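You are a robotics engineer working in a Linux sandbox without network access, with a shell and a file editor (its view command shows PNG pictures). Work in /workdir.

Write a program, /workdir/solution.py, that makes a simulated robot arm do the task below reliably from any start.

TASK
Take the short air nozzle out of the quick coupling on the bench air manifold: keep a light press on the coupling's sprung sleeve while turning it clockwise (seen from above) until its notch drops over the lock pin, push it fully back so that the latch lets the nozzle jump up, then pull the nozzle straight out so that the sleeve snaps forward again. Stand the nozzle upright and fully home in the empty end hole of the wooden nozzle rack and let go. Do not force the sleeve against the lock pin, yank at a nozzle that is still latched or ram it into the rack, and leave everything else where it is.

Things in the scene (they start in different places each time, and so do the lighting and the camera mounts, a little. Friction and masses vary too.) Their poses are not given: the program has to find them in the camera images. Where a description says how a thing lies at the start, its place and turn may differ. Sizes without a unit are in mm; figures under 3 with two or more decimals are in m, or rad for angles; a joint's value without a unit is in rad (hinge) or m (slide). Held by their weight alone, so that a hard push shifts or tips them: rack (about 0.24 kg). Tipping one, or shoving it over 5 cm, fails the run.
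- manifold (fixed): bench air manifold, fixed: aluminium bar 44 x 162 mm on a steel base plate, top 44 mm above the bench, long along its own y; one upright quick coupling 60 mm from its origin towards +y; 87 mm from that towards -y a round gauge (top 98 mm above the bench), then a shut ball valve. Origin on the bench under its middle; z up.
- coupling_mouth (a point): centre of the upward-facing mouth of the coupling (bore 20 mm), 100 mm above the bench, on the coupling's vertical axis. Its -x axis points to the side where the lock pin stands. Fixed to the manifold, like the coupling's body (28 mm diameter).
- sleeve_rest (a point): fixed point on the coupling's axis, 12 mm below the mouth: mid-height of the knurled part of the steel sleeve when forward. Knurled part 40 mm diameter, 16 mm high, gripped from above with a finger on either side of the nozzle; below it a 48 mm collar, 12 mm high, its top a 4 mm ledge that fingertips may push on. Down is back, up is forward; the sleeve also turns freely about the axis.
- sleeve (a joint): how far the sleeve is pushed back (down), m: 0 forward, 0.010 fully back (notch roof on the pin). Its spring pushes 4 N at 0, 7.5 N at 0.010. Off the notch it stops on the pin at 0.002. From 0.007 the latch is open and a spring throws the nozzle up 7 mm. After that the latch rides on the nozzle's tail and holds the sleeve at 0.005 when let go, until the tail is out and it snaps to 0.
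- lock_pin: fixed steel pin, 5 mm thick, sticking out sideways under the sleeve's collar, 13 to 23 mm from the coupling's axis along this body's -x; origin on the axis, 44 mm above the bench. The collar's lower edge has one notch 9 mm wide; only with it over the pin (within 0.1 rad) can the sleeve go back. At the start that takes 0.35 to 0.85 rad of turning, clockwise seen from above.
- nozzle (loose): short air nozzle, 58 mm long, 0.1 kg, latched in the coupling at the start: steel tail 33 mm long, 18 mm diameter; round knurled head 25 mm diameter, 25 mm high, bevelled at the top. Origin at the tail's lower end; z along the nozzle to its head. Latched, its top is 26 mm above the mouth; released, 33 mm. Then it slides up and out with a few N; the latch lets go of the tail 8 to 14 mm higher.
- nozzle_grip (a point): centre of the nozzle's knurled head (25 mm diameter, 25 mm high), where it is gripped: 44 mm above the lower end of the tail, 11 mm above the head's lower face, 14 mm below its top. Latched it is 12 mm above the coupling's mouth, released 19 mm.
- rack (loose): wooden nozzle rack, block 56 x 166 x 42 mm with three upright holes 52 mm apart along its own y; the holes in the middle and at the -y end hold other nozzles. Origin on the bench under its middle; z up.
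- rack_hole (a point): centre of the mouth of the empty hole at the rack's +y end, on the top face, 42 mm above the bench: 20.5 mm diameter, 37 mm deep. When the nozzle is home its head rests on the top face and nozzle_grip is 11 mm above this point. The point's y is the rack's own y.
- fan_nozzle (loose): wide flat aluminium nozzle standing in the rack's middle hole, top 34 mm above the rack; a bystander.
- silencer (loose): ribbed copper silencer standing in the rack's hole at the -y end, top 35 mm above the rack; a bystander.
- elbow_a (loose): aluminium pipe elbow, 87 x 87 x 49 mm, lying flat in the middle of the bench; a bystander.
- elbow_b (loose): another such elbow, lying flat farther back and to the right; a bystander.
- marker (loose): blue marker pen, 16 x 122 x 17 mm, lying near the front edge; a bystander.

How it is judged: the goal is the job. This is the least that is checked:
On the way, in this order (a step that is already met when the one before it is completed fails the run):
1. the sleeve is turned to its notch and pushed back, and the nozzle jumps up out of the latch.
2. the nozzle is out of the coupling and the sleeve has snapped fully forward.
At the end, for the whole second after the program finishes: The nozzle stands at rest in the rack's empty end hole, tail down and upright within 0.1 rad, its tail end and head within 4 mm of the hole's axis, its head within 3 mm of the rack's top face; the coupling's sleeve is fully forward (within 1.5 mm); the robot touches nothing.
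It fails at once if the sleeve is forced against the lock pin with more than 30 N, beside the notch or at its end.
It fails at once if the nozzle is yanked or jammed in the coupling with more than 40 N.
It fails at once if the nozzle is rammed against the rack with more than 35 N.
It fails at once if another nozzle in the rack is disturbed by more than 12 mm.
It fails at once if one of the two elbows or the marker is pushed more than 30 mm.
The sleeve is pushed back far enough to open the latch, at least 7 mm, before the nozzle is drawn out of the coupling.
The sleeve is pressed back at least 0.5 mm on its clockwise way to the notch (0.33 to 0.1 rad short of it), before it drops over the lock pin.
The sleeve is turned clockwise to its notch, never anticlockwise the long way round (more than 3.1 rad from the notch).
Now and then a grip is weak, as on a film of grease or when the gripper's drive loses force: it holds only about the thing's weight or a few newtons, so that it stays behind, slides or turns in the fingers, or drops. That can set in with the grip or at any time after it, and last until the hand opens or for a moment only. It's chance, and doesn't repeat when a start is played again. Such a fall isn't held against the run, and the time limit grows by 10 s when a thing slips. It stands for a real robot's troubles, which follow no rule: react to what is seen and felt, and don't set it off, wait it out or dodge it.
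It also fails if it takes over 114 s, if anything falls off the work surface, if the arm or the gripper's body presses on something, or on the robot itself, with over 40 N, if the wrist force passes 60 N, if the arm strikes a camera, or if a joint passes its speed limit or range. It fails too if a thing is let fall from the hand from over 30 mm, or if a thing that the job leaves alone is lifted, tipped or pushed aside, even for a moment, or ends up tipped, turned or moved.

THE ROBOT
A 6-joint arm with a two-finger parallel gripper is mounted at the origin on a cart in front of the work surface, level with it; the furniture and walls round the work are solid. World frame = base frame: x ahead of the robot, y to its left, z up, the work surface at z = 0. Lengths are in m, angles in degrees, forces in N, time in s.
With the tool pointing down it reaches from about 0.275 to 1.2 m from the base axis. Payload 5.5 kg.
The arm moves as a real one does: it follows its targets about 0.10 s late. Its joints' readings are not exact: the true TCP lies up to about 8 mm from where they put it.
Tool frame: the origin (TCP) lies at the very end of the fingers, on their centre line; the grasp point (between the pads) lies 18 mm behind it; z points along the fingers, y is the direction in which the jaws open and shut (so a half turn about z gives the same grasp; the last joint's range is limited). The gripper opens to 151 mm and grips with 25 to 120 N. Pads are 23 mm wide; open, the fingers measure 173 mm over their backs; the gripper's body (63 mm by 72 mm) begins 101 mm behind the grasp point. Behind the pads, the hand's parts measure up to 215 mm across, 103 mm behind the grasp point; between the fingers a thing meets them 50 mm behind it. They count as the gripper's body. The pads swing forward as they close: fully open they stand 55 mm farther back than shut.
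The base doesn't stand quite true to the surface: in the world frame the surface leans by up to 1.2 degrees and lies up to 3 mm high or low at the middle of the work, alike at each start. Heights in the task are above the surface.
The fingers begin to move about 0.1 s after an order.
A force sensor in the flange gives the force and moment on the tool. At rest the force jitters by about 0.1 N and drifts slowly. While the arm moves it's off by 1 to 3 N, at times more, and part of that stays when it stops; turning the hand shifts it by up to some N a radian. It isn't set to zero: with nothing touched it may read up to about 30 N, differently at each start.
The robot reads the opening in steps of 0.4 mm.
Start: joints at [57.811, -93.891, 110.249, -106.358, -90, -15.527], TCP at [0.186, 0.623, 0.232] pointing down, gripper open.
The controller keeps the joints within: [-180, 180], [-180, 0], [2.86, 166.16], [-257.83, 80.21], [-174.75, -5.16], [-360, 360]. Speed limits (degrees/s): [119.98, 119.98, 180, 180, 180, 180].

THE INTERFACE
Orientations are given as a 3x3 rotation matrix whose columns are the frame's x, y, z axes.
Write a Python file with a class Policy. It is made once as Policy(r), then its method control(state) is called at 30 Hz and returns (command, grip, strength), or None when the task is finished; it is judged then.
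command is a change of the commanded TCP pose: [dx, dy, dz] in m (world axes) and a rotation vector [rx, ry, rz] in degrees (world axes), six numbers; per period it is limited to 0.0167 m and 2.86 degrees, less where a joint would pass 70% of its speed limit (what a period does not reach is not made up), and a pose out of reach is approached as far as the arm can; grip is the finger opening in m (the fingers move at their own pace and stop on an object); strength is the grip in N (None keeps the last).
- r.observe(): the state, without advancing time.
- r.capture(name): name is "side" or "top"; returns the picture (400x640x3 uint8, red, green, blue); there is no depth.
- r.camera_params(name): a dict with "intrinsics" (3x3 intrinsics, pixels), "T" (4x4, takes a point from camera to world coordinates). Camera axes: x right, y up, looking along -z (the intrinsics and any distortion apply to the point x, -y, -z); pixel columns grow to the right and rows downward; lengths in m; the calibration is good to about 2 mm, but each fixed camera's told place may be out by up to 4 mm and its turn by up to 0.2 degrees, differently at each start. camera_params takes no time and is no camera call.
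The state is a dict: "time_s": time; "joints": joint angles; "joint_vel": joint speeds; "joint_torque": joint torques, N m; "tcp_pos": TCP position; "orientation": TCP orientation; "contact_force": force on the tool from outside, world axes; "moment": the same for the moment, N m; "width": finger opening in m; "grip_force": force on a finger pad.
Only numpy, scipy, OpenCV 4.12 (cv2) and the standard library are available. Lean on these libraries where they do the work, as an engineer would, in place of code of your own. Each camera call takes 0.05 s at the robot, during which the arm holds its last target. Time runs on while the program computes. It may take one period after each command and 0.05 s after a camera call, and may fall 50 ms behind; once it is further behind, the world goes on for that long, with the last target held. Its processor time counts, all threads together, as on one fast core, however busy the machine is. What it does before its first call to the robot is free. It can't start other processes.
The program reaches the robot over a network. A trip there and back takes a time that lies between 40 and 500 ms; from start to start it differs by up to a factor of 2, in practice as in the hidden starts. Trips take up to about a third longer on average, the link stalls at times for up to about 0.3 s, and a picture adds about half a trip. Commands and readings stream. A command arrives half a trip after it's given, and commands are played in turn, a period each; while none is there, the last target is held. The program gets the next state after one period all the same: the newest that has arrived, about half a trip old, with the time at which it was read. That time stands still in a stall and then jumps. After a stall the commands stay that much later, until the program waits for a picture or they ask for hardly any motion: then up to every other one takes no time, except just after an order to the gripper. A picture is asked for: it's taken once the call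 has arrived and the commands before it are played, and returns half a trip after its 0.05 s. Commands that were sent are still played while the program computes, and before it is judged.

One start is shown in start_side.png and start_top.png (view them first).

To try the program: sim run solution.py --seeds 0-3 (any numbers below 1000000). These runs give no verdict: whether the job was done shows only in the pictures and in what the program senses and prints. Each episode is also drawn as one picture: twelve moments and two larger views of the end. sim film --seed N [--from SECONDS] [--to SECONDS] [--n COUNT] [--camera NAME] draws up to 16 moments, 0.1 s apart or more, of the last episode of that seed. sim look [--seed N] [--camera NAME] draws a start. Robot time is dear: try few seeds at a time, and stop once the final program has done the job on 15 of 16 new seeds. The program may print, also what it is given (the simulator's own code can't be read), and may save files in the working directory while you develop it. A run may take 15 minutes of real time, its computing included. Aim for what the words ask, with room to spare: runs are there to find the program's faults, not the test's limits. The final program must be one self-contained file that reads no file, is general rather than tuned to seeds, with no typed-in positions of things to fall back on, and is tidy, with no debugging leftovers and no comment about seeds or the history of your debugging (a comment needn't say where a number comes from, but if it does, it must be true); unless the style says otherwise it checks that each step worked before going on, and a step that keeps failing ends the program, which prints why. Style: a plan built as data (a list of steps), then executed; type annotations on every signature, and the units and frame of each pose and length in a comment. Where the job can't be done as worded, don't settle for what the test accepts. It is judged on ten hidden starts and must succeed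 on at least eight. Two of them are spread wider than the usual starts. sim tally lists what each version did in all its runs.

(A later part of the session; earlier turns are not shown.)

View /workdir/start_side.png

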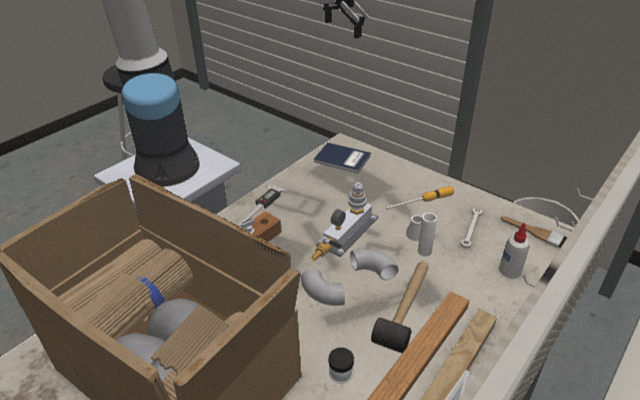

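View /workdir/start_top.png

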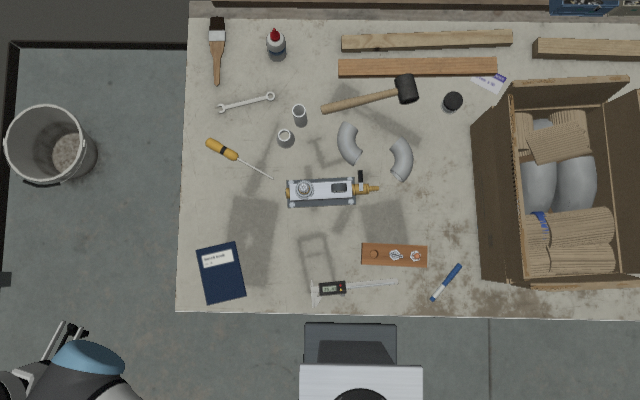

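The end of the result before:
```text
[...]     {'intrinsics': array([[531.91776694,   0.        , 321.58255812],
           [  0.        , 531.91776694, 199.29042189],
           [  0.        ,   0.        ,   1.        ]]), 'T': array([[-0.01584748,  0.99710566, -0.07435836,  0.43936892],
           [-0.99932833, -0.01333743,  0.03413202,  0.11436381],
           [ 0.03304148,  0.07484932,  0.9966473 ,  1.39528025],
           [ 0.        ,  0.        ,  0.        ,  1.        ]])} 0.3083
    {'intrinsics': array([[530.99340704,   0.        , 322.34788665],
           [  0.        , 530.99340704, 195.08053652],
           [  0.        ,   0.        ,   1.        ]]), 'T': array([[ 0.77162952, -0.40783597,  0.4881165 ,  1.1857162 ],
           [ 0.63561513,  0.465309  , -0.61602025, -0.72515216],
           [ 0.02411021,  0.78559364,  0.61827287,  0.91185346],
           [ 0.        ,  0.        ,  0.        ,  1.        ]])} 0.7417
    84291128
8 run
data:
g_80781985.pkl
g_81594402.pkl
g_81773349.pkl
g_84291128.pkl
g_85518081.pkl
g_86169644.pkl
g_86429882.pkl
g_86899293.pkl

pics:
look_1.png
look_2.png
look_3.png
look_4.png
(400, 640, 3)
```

```bash
cd /workdir; cat > ld.py <<'E'
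import pickle
K=[86429882,85518081,86899293,86169644,81594402,81773349,80781985,84291128]
D=[pickle.load(open(f'/workdir/data/g_{k}.pkl','rb')) for k in K]
E
python3 -c "
from ld import *
import cv2,numpy as np
for n in('top','side'):
  cv2.imwrite(n+'.png',np.vstack([np.hstack([D[i+j][n] for j in range(2)]) for i in range(0,8,2)])[...,::-1])"
```

View /workdir/top.png

View /workdir/side.png

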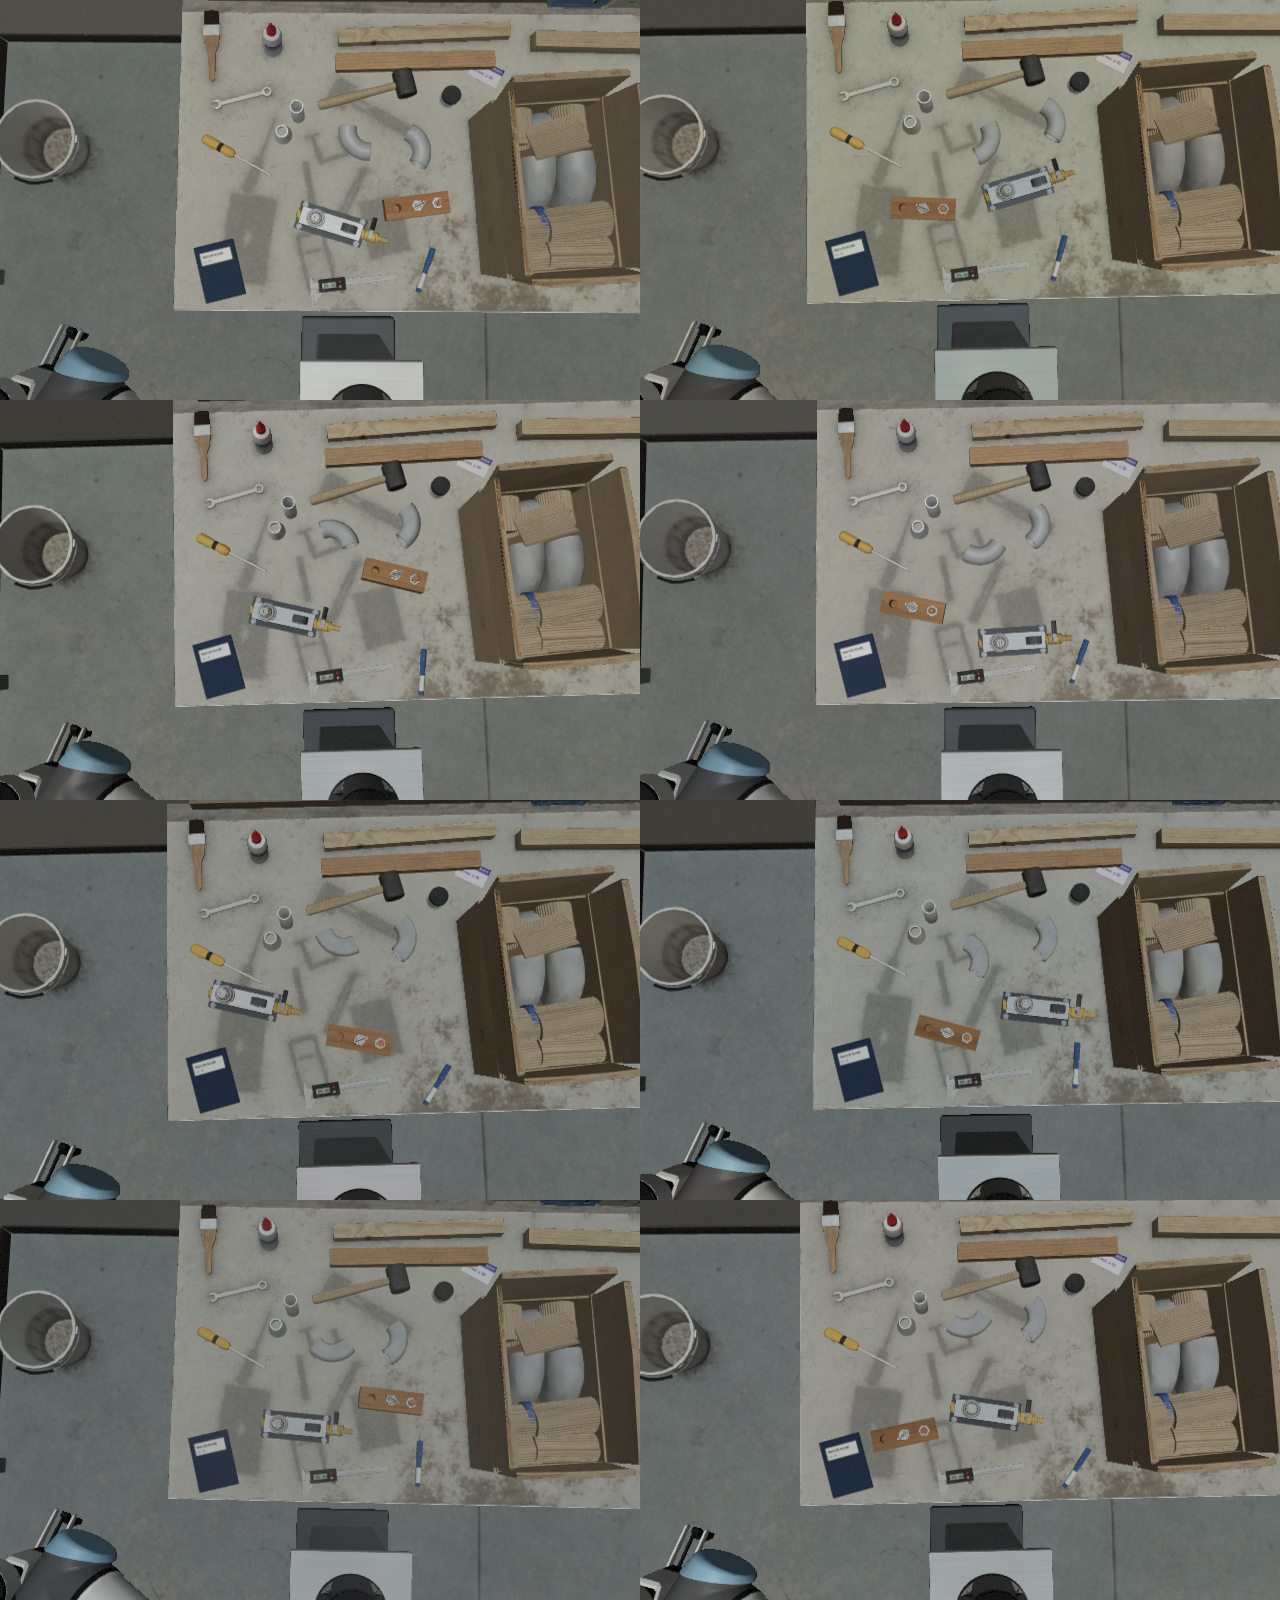

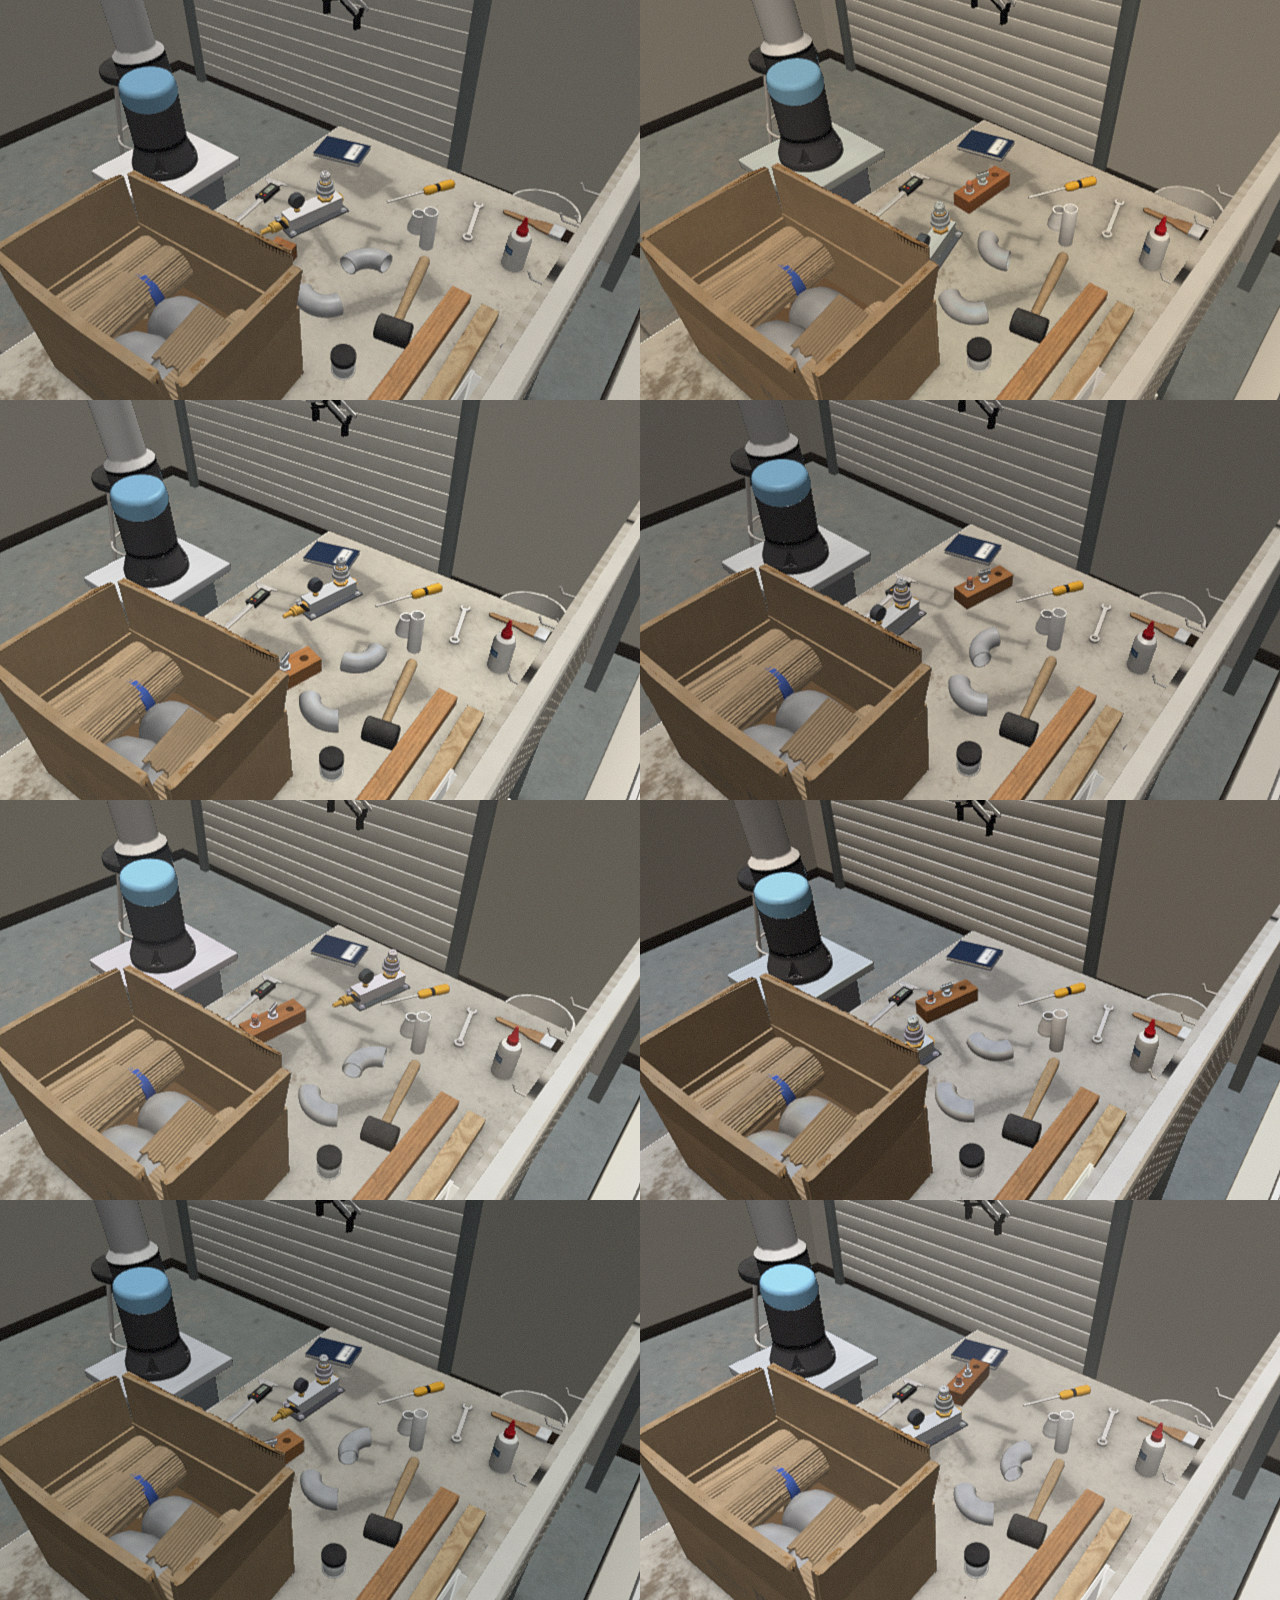

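```bash
cd /workdir; cat >> ld.py <<'E'
import numpy as np, cv2
def proj(p,P):
    T=p['T'];c=(np.asarray(P)-T[:3,3])@T[:3,:3]; c=c*[1,-1,-1]
    u=c@p['intrinsics'].T; return u[...,:2]/u[...,2:]
def back(p,uv,z):
    T=p['T'];d=np.linalg.inv(p['intrinsics'])@[uv[0],uv[1],1]*[1,-1,-1]; d=T[:3,:3]@d
    return T[:3,3]+d*(z-T[2,3])/d[2]
def rect(im,p,c,yaw,z,hx,hy,res):
    xs=np.arange(hx,-hx,-res);ys=np.arange(hy,-hy,-res)
    X,Y=np.meshgrid(xs,ys,indexing='ij')
    P=np.stack([c[0]+X*np.cos(yaw)-Y*np.sin(yaw),c[1]+X*np.sin(yaw)+Y*np.cos(yaw),z+0*X],-1)
    uv=proj(p,P).astype(np.float32)
    return cv2.remap(im,uv[...,0],uv[...,1],cv2.INTER_CUBIC)
E
python3 -c "
from ld import *
o=[rect(d['top'],d['top_p'],(.52,.1),0,.043,.16,.32,.0008) for d in D]
cv2.imwrite('z.png',np.vstack([np.hstack(o[i:i+2]) for i in range(0,8,2)])[...,::-1])
d=D[0]
print(np.std(d['top'].astype(float)-d['top2'])/1.414)
for u in[(467,265),(471,120),(509,88),(513,283),(175,310),(190,20)]: print(back(d['top_p'],u,0),back(d['top_p'],u,.3))
"
```

View /workdir/z.png

```text
1.266284696008358
[ 0.39970901 -0.27672571  0.        ] [ 0.40742497 -0.19306042  0.3       ]
[ 0.78759976 -0.29614755  0.        ] [ 0.712377   -0.20832949  0.3       ]
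[ 0.87664033 -0.40141027  0.        ] [ 0.78237893 -0.29108495  0.3       ]
[ 0.35340672 -0.39628343  0.        ] [ 0.37102303 -0.28705433  0.3       ]
[0.2809202  0.48444731 0.        ] [0.31403557 0.40535873 0.3       ]
[1.06191162 0.46728299 0.        ] [0.92803555 0.39186448 0.3       ]
```

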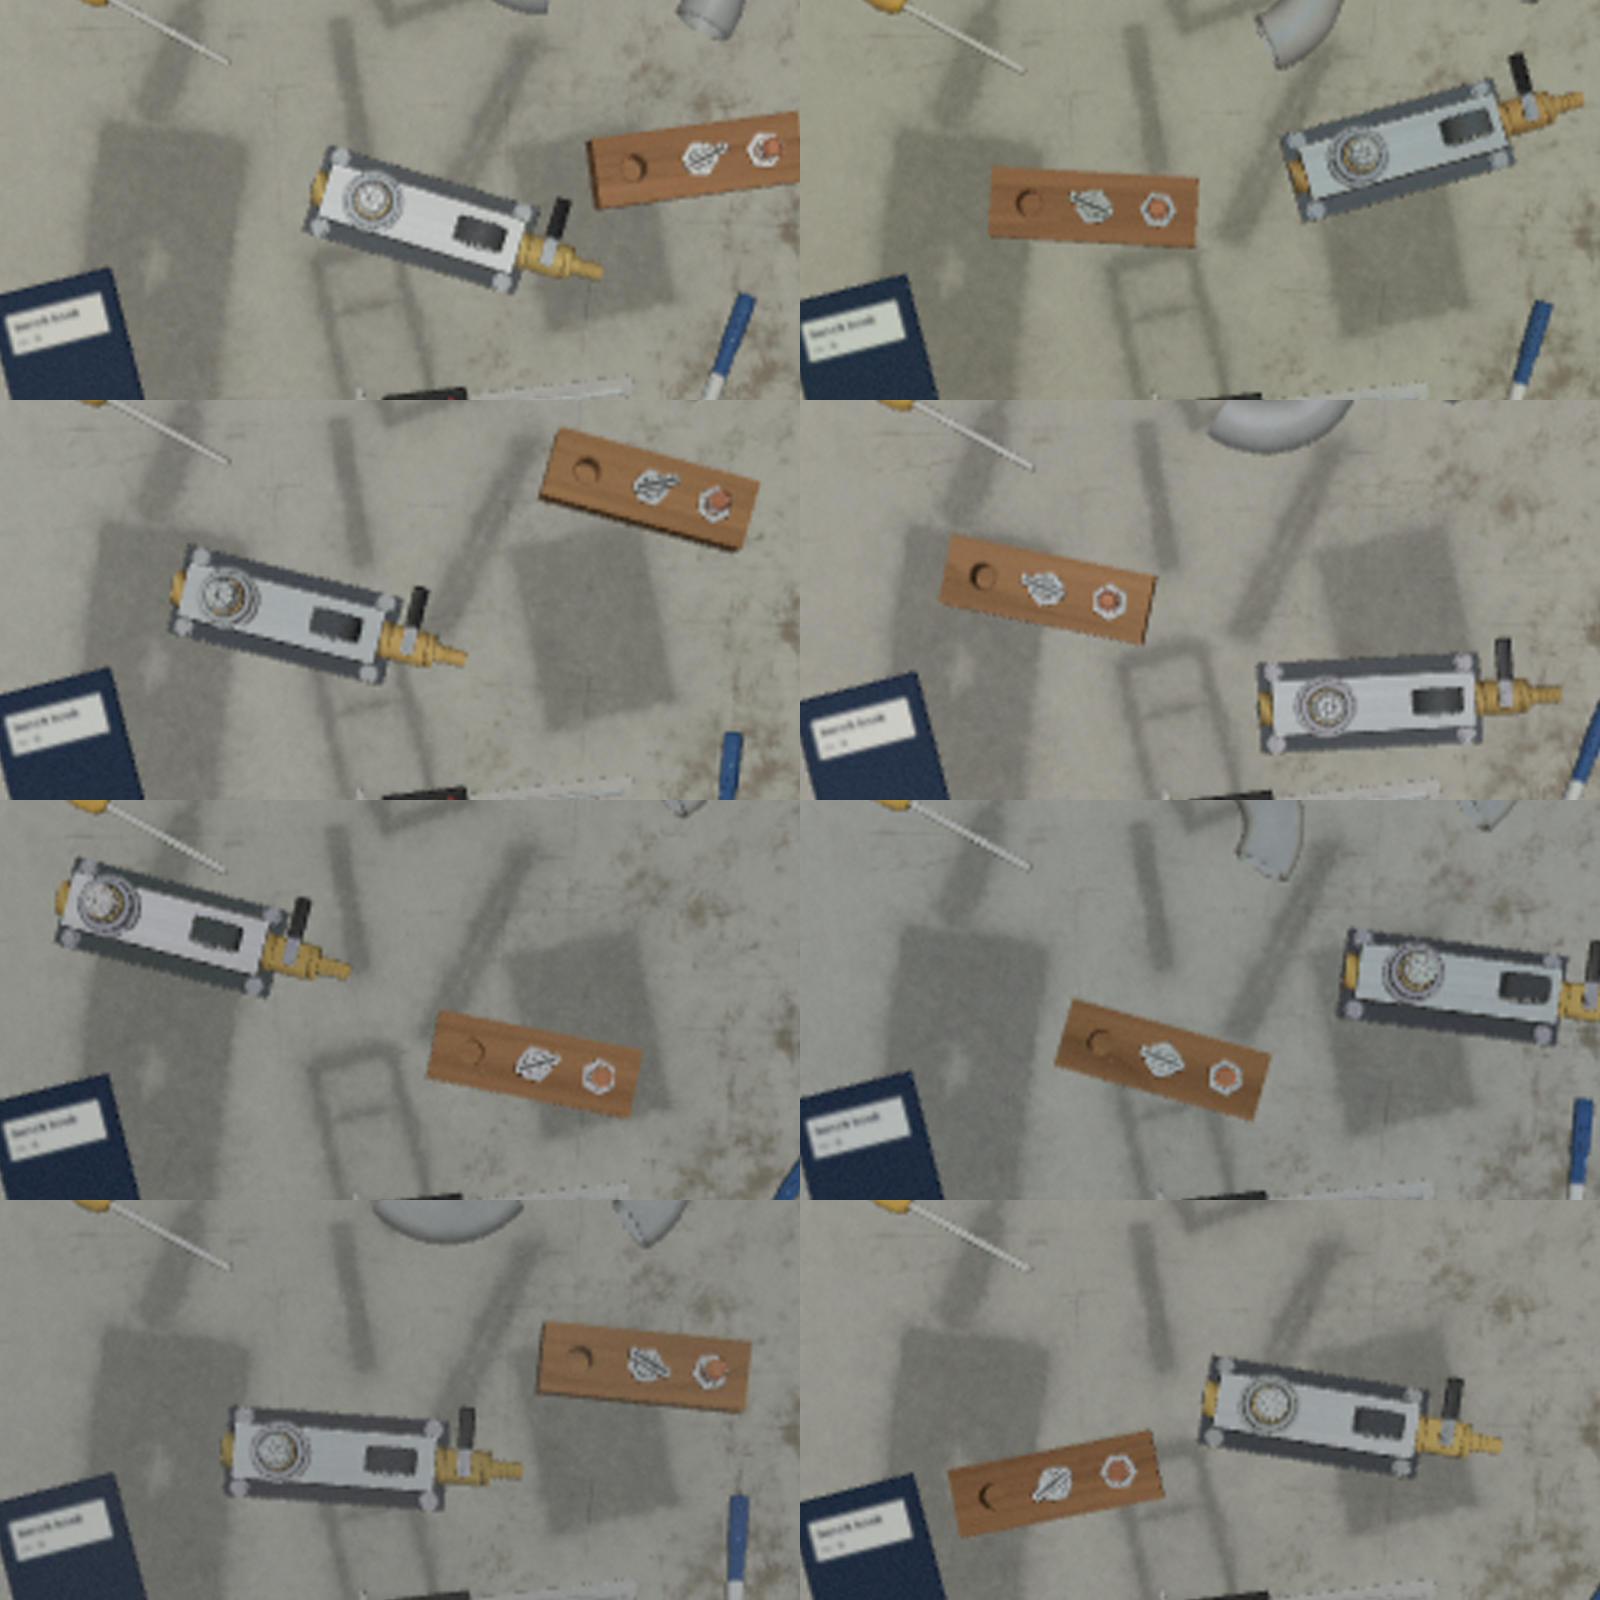

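```bash
cd /workdir; python3 -c "
from ld import *
C=[(372,200,-15),(560,155,15),(225,195,-12),(526,306,2),(105,103,-13),(615,172,-5),(277,251,-3),(470,204,-6)]
o=[]
for d,(u,v,a) in zip(D,C):
  p=d['top_p'];P=np.array([.68-v*.0008,.42-u*.0008,.043]);P=back(p,proj(p,P),.09)
  a=np.radians(a);c=P[:2]+.06*np.array([np.sin(a),-np.cos(a)])
  o.append(rect((d['top']/2+d['top2']/2).astype(np.uint8),p,c,a,.044,.06,.12,.0003))
cv2.imwrite('z.png',np.vstack([np.hstack(o[i:i+2]) for i in range(0,8,2)])[...,::-1])
"
```

View /workdir/z.png

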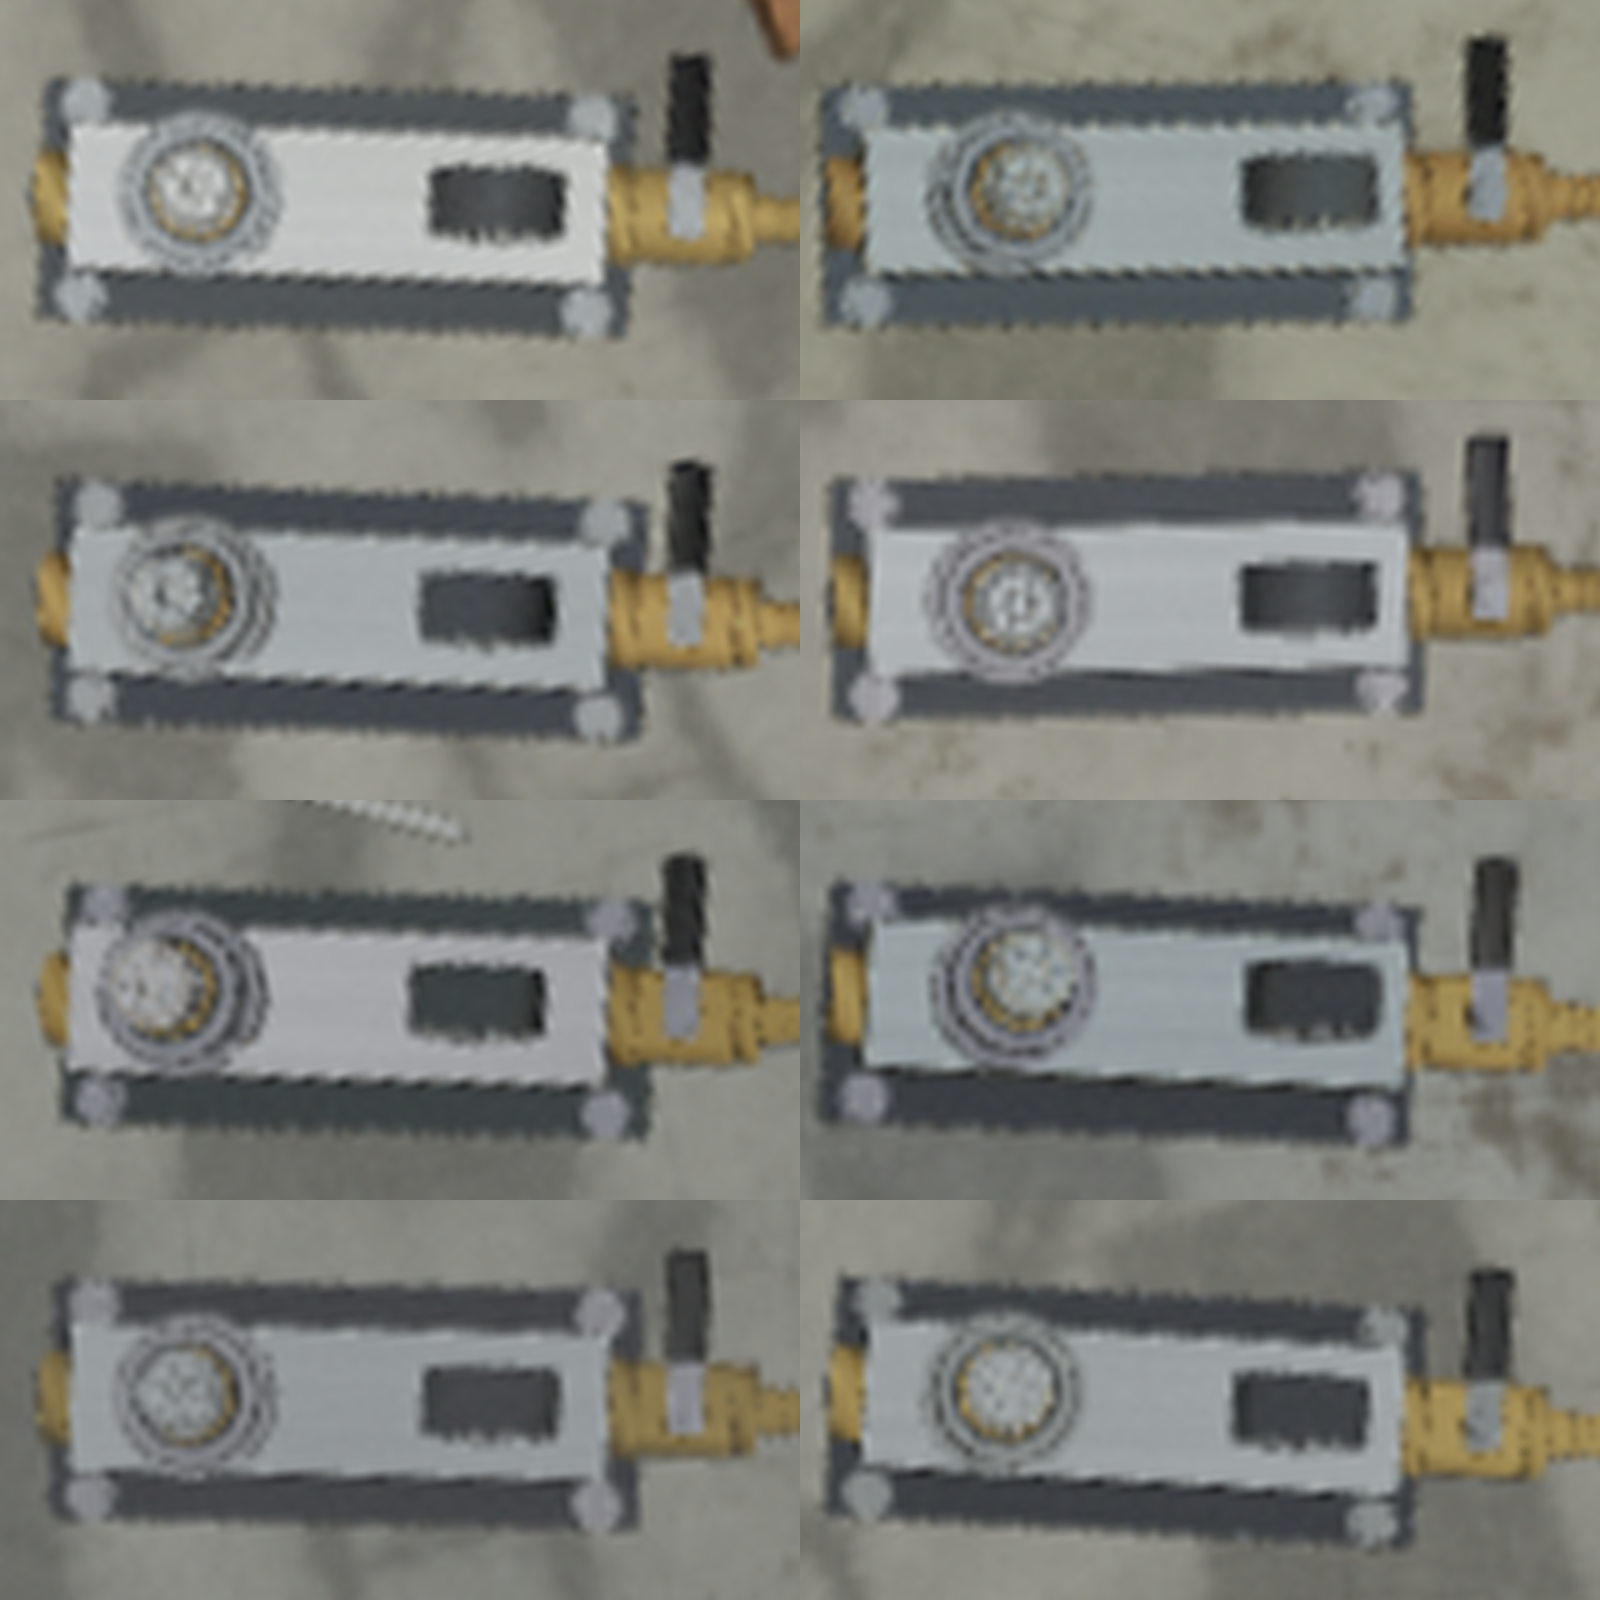

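```bash
cd /workdir; cat > vis.py <<'E'
from __future__ import annotations

from collections import deque
from dataclasses import dataclass, field
from typing import Any, Callable, Generator, Optional

import cv2
import numpy as np
from scipy.optimize import least_squares
from scipy.spatial.transform import Rotation
from scipy.special import ndtr

Array = np.ndarray
Colour = tuple[int, int, int]


class StepFailed(Exception):
    """A step did not have the effect that it should have."""


# ---------------------------------------------------------------- vision

@dataclass(frozen=True)
class View:
    """A picture together with its camera's calibration."""
    image: Array       # rows x columns x RGB, float32
    intrinsics: Array  # 3x3, pixels
    pose: Array        # 4x4, camera frame to world frame, m

    def project(self, points: Array) -> Array:
        """World points (m) to pixels (column, row)."""
        local = (points - self.pose[:3, 3]) @ self.pose[:3, :3] * [1, -1, -1]
        pixels = local @ self.intrinsics.T
        return pixels[..., :2] / pixels[..., 2:]

    def on_plane(self, pixels: Array, height: float) -> Array:
        """Pixels to the world points (m) that they show at world z = height (m)."""
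        ones = np.ones(pixels.shape[:-1] + (1,))
        rays = np.concatenate([pixels, ones], -1) @ np.linalg.inv(self.intrinsics).T
        rays = rays * [1, -1, -1] @ self.pose[:3, :3].T
        return self.pose[:3, 3] + rays * (height - self.pose[2, 3]) / rays[..., 2:]

    def sample(self, points: Array) -> Array:
        """Colours seen at a 2-D grid of world points (m)."""
        return cv2.remap(self.image, self.project(points).astype(np.float32), None,
                         cv2.INTER_LINEAR, borderMode=cv2.BORDER_REPLICATE)


@dataclass(frozen=True)
class Block:
    """How an oblong block looks from above. Lengths: m, in the frame of its top face's centre."""
    name: str
    half: tuple[float, float]    # half size of the top face along x and y
    height: float                # top face above the bench
    side: float                  # height of the side walls that show in `channel`
    channel: tuple[float, float, float]  # RGB weights under which the top face stands out
    patches: tuple[tuple[float, float, float, float, Colour], ...]  # x0, x1, y0, y1, RGB
    long_edges: tuple[float, float]  # range of y in which the long edges are clear
    end_edges: float                 # the end edges are clear for |x| below this


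BENCH_RGB, BRASS_RGB, DARK_RGB = (140, 140, 130), (160, 130, 65), (65, 68, 74)
METAL_RGB, WOOD_RGB = (165, 170, 173), (140, 95, 60)
MANIFOLD = Block(
    "manifold", (0.022, 0.081), 0.044, 0.0, (0.0, 0.0, 1.0),
    ((-0.044, 0.044, -0.145, 0.100, BENCH_RGB), (-0.036, 0.036, -0.088, 0.090, DARK_RGB),
     (-0.013, 0.013, -0.125, 0.092, BRASS_RGB), (-0.006, 0.006, -0.145, -0.125, BRASS_RGB),
     (-0.022, 0.022, -0.081, 0.081, METAL_RGB), (-0.020, 0.020, 0.021, 0.061, BENCH_RGB),
     (-0.009, 0.013, -0.068, -0.026, DARK_RGB)),
    (-0.062, 0.008), 0.011)
RACK = Block(
    "rack", (0.028, 0.083), 0.042, 0.042, (1.0, 0.0, -1.08),
    ((-0.040, 0.040, -0.095, 0.095, BENCH_RGB), (-0.028, 0.028, -0.083, 0.083, WOOD_RGB),
     (-0.012, 0.012, -0.013, 0.013, METAL_RGB), (-0.012, 0.012, -0.064, -0.040, METAL_RGB),
     (-0.006, 0.006, -0.058, -0.046, WOOD_RGB)),
    (-0.076, 0.076), 0.021)

SEARCH_X, SEARCH_Y = (0.2, 1.0), (-0.55, 0.6)  # m, world frame: the bench within easy reach
SEARCH_CELL = 0.004  # m
MIN_MATCH = 0.5      # normalised correlation


def turned(points: Array, yaw: float) -> Array:
    """Points (..., 2) turned anticlockwise by yaw (rad)."""
    c, s = np.cos(yaw), np.sin(yaw)
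    return np.asarray(points) @ np.array([[c, s], [-s, c]])


def at_height(points: Array, height: float) -> Array:
    """Points (..., 2) with z = height (m) appended."""
    return np.concatenate([points, np.full(points.shape[:-1] + (1,), height)], -1)


def grid(xs: Array, ys: Array) -> Array:
    """All (x, y) pairs, with x along the rows."""
    return np.stack(np.meshgrid(xs, ys, indexing="ij"), -1)


def opponent(rgb: Array) -> Array:
    """Brightness and (weighted up) warmth of RGB colours."""
    return (rgb @ np.array([[1 / 3, 1.0], [1 / 3, 0.0], [1 / 3, -1.0]])).astype(np.float32)


def match_block(view: View, block: Block) -> tuple[Array, float]:
    """Rough world pose (x m, y m, yaw rad) of a block by template matching, and its score."""
    cells = grid(np.arange(*SEARCH_X, SEARCH_CELL), np.arange(*SEARCH_Y, SEARCH_CELL))
    bench = opponent(view.sample(at_height(cells, block.height)))
    bench -= np.median(bench, axis=(0, 1))
    squares = (bench ** 2).sum(-1)
    span = np.arange(-38, 39) * SEARCH_CELL
    best_score, best_pose = -1.0, np.zeros(3)
    for yaw in np.radians(np.arange(-180, 180, 6)):
        x, y = np.moveaxis(turned(grid(span, span), -yaw), -1, 0)
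        drawing, mask = np.zeros(x.shape + (3,)), np.zeros(x.shape, np.float32)
        for x0, x1, y0, y1, colour in block.patches:
            inside = (x0 <= x) & (x <= x1) & (y0 <= y) & (y <= y1)
            drawing[inside], mask[inside] = colour, 1.0
        template = opponent(drawing - BENCH_RGB) * mask[..., None]
        overlap = sum(cv2.filter2D(bench[..., i], -1, template[..., i]) for i in range(2))
        energy = np.maximum(cv2.filter2D(squares, -1, mask), 0.1 * (template ** 2).sum())
        score = overlap / np.sqrt(energy * (template ** 2).sum())
        peak = np.unravel_index(score.argmax(), score.shape)
        if score[peak] > best_score:
            best_score, best_pose = float(score[peak]), np.array([*cells[peak], yaw])
    return best_pose, best_score


def fit_edges(view: View, block: Block, pose: Array) -> Array:
    """Refine a block's world pose (x m, y m, yaw rad) on the edges of its top face."""
    band, blur = 0.007, 0.0011  # m: half width of the strip round an edge; softness of an edge
    values = (view.image @ block.channel).ravel()
    pixels = grid(np.arange(view.image.shape[0]), np.arange(view.image.shape[1])).reshape(-1, 2)[:, ::-1]
    centre = view.project(np.array([*pose[:2], block.height]))
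    near = np.abs(pixels - centre).max(1) < 60
    values, pixels = values[near], pixels[near].astype(float)
    tops = view.on_plane(pixels, block.height)[:, :2]
    feet = view.on_plane(pixels, block.height - block.side)[:, :2]

    def misfit(guess: Array, strips: list[tuple[int, int, Array]]) -> Array:
        errors = [[20.0 * (guess[3] - 0.5)]]  # guess[3]: side wall's contrast, as a share of the top's
        for axis, sign, strip in strips:
            top, foot = (ndtr((block.half[axis] - sign * turned(p[strip] - guess[:2], -guess[2])[:, axis]) / blur)
                         for p in (tops, feet))
            model = np.stack([top + guess[3] * np.maximum(foot - top, 0.0), np.ones_like(top)], 1)
            errors.append(model @ np.linalg.lstsq(model, values[strip], rcond=None)[0] - values[strip])
        return np.concatenate(errors)

    fit = np.array([*pose, 0.5])
    for _ in range(3):
        local = turned(tops - fit[:2], -fit[2])
        clear = ((block.long_edges[0] < local[:, 1]) & (local[:, 1] < block.long_edges[1]),
                 np.abs(local[:, 0]) < block.end_edges)
        strips = [(axis, sign, np.flatnonzero(clear[axis] & (np.abs(sign * local[:, axis] - block.half[axis]) < band)))
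                  for axis in (0, 1) for sign in (-1, 1)]
        fit = least_squares(misfit, fit, args=(strips,), x_scale=[0.001, 0.001, 0.02, 0.2],
                            loss="soft_l1", f_scale=10.0, max_nfev=20).x
    return fit[:3]


def locate(view: View, block: Block) -> Array:
    """World pose (x m, y m, yaw rad) of the centre of a block's top face."""
    pose, score = match_block(view, block)
    if score < MIN_MATCH:
        raise StepFailed(f"the {block.name} is not to be seen (best match {score:.2f})")
    return fit_edges(view, block, pose)
E
cat > tv.py <<'E'
from ld import *
from vis import *
import time
cv2.setNumThreads(1)
o=[];o2=[]
for d in D:
  v=View(d['top'].astype(np.float32),d['top_p']['intrinsics'],d['top_p']['T'])
  v2=View(d['top2'].astype(np.float32),d['top_p']['intrinsics'],d['top_p']['T'])
  for B in(MANIFOLD,RACK):
    t=time.time();p,s=match_block(v,B);t1=time.time();q=fit_edges(v,B,p);t2=time.time();q2=fit_edges(v2,B,q+[.003,-.003,.04])
    print(B.name,round(s,2),q.round(4),((q-p)*1e3).round(1),((q2-q)*1e3).round(2),round(t1-t,2),round(t2-t1,2))
    if B is MANIFOLD: o.append(rect(d['top'],d['top_p'],q[:2]+turned([0,.041],q[2]),q[2],.098,.04,.04,.0002))
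    else: o2.append(rect(d['top'],d['top_p'],q[:2]+turned([0,.052],q[2]),q[2],.042,.04,.04,.0002))
for i in o:
  cv2.circle(i,(200,200),70,(255,0,0));cv2.circle(i,(200,200),100,(255,0,0))
for i in o2:
  cv2.circle(i,(200,200),51,(0,255,0));cv2.rectangle(i,(45,60),(500,340),(0,255,0))
o+=o2
cv2.imwrite('z.png',np.vstack([np.hstack(o[i:i+4]) for i in range(0,16,4)])[...,::-1])
E
python3 tv.py
```

View /workdir/z.png

```text
manifold 0.6 [ 0.506   0.0827 -0.2957] [ 2.   0.7 18.4] [-0.01  0.    0.19] 0.52 0.06
rack 0.86 [ 0.5531 -0.1393  0.1356] [ 1.1 -1.3 30.9] [ 0.01 -0.03 -0.03] 0.48 0.05
manifold 0.59 [ 0.5633 -0.0623  0.2722] [-0.7 -0.3 62.7] [0.   0.01 0.05] 0.5 0.04
rack 0.89 [ 0.515   0.1858 -0.0552] [-1.  -0.2 49.5] [ 0.01 -0.01  0.06] 0.51 0.04
manifold 0.7 [ 0.51    0.1952 -0.244 ] [  2.    1.2 -34.6] [-0.   -0.01  0.22] 0.51 0.04
rack 0.83 [ 0.6103 -0.1006 -0.2661] [  2.3  -2.6 -56.6] [-0.01  0.01 -0.39] 0.49 0.05
manifold 0.61 [ 0.4377 -0.0387  0.0476] [-2.3 -0.7 47.6] [-0.03  0.    0.62] 0.49 0.05
rack 0.89 [ 0.5292  0.2231 -0.2027] [1.2 1.1 6.8] [-0.01  0.03 -0.  ] 0.47 0.04
manifold 0.64 [ 0.5818  0.2881 -0.2571] [  1.8  -1.9 -47.6] [ 0.01 -0.01 -0.48] 0.52 0.04
rack 0.91 [ 0.469  -0.0074 -0.1982] [ 1.   2.6 11.2] [0.02 0.   0.31] 0.5 0.04
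manifold 0.7 [ 0.5336 -0.1071 -0.1305] [  1.6  -1.1 -25.7] [ 0.01  0.03 -0.47] 0.52 0.05
rack 0.9 [ 0.4725  0.1302 -0.2754] [ 0.5  0.2 38.7] [ 0.   -0.   -0.18] 0.51 0.04
manifold 0.71 [ 0.4747  0.1531 -0.0713] [-1.3 -0.9 33.5] [-0.    0.   -0.54] 0.48 0.04
rack 0.89 [ 0.5478 -0.0959 -0.0985] [-0.2 -1.9  6.2] [-0.01  0.    0.15] 0.52 0.04
manifold 0.74 [ 0.5081  0.0069 -0.1615] [ 0.1  0.9 48. ] [ 0.02 -0.01 -0.28] 0.53 0.04
rack 0.91 [0.4532 0.216  0.196 ] [  1.2  -2.  -13.5] [0.01 0.06 0.11] 0.52 0.04
```

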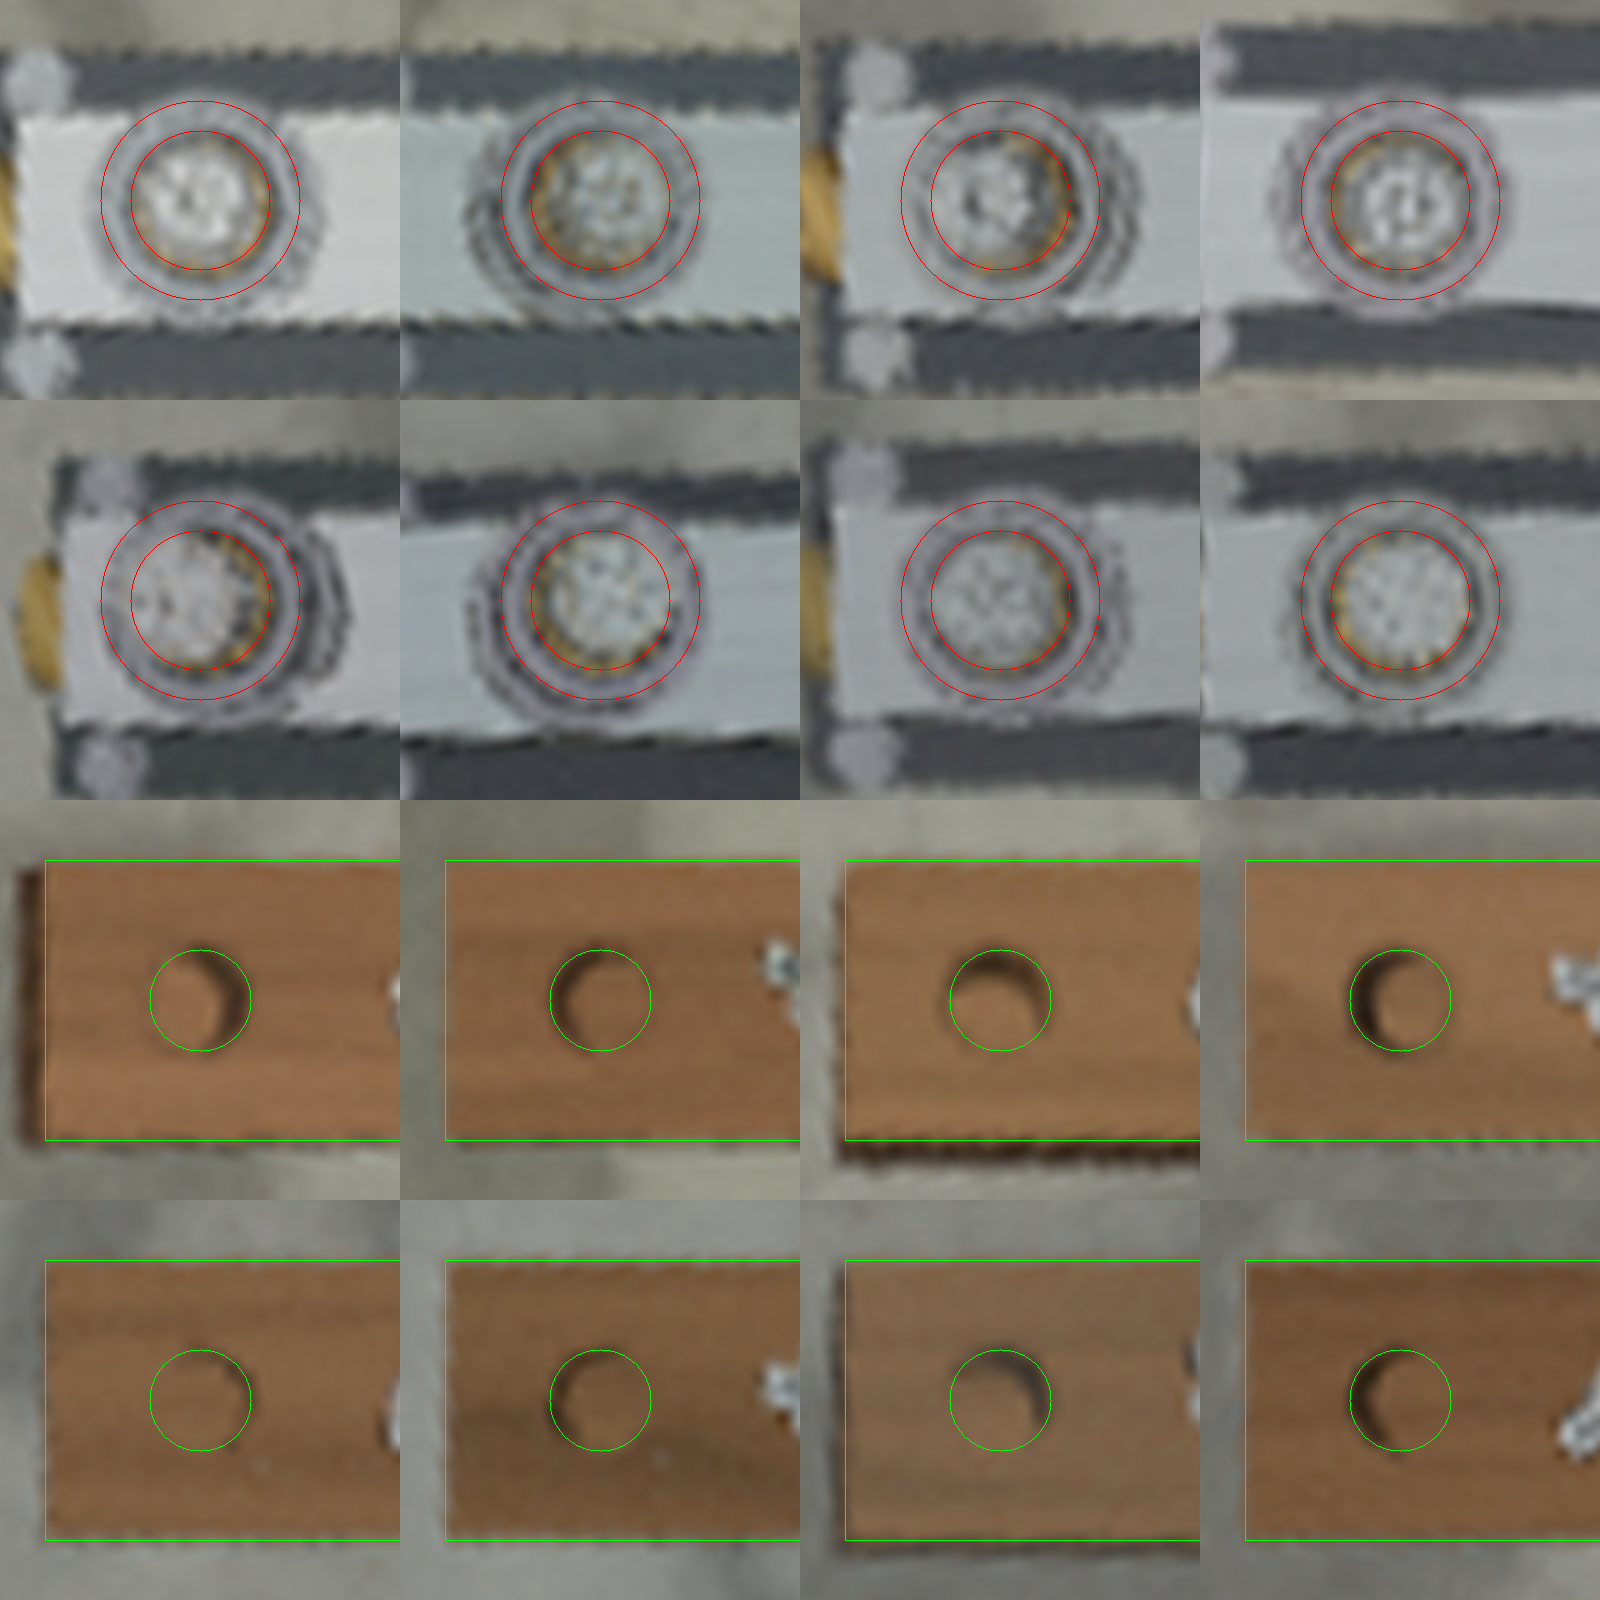

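```bash
cd /workdir; cat > exp1_body.py <<'E'

import pickle
def Rz(psi): return np.array([[-np.sin(psi),np.cos(psi),0],[np.cos(psi),np.sin(psi),0],[0,0,-1.]])
class Policy:
    def __init__(s,r):
        s.r=r; s.st=r.observe(); s.p=s.st['tcp_pos'].copy(); R=s.st['orientation']; s.yaw=np.arctan2(R[1,1],R[0,1])
        s.w=.15; s.f=25; s.log=[]; s.tag=''; s.g=s.run()
    def control(s,st):
        s.st=st; s.log.append((s.tag,s.p.copy(),s.yaw,s.w,st))
        p,y=s.p.copy(),s.yaw
        try: next(s.g)
        except StopIteration:
            pickle.dump(s.log,open('/workdir/data/exp.pkl','wb')); return None
        return [*(s.p-p),0,0,np.degrees(s.yaw-y)],s.w,s.f
    def move(s,p,yaw=None,v=.2):
        p0,y0=s.p.copy(),s.yaw; yaw=y0 if yaw is None else yaw
        n=int(30*max(1.6*np.linalg.norm(p-p0)/v,1.6*abs(yaw-y0)/1.2,.3))
        for i in range(1,n+1):
            a=.5-.5*np.cos(np.pi*i/n); s.p=p0+a*(p-p0); s.yaw=y0+a*(yaw-y0); yield
    def wait(s,t):
        for i in range(int(t*30)): yield
    def F(s,n=5): return np.mean([l[4]['contact_force'] for l in s.log[-n:]],0)
    def guard(s,d,v,L,th=3):
        f0=s.F()
        for i in range(int(L/v*30)):
            if -(s.st['contact_force']-f0)@d>th: return s.st['tcp_pos'].copy()
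            s.p=s.p+d*v/30; yield
    def run(s):
        pr=s.r.camera_params('top'); v=View(s.r.capture('top').astype(np.float32),pr['intrinsics'],pr['T'])
        m=locate(v,MANIFOLD); c=m[:2]+turned([0,.041],m[2]); print('cam',c,m[2])
        s.w=0; s.tag='go'
        yield from s.move(np.array([*c,.2]),m[2]); yield from s.move(np.array([*c,.142])); yield from s.wait(1)
        s.tag='z'; p=yield from s.guard(np.array([0,0,-1.]),.004,.03); print('top',p); yield from s.wait(.8)
        top=p[2]; s.tag='open'
        yield from s.move(s.p+[0,0,.005]); s.w=.07; yield from s.wait(1.2)
        yield from s.move(np.array([*c,top-.04-.006]),v=.05); yield from s.wait(1)
        d=np.array([np.cos(s.yaw),np.sin(s.yaw),0]); p0=s.p.copy()
        s.tag='x+'; p=yield from s.guard(d,.005,.03); print(p,(p-p0)@d,s.st['width']); yield from s.wait(.8)
        s.tag='back'; yield from s.move(p0,v=.05); yield from s.wait(.7)
        s.tag='close'; f0=s.F()
        while s.w>.04 and np.linalg.norm(s.st['contact_force']-f0)<3:
            s.w-=.008/30; yield
        print(s.st['width'],s.st['contact_force']-f0)
        yield from s.wait(1); s.w=.07; yield from s.wait(1)
E
cat vis.py exp1_body.py > exp1.py; sim run exp1.py --seeds 0
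cat > pl.py <<'E'
import pickle,numpy as np,sys
L=pickle.load(open('/workdir/data/exp.pkl','rb'))
import matplotlib; matplotlib.use('Agg'); import matplotlib.pyplot as P
E
python3 pl.py
```

```text
seed 0: ran (28.58 s, 0.5 s of it while the program computed)
  peaks (forces smoothed over 0.04 s; joint_speed as a share of its limit): {'wrist_N': 10.96, 'joint_speed': 0.19}
  printed:
    cam [0.51795453 0.12195042] -0.2957122911405776
    top [0.51817846 0.12192204 0.13148464]
    [0.53564607 0.11656611 0.08534531] 0.018492731406689413 0.069972
    0.043911 [ 2.87465134 -1.00402285  0.61398907]
seed 0 drawn, picture: /workdir/pics/film_9_0.png
1 run
Traceback (most recent call last):
  File "/workdir/pl.py", line 3, in <module>
    import matplotlib; matplotlib.use('Agg'); import matplotlib.pyplot as P
    ^^^^^^^^^^^^^^^^^
ModuleNotFoundError: No module named 'matplotlib'
```

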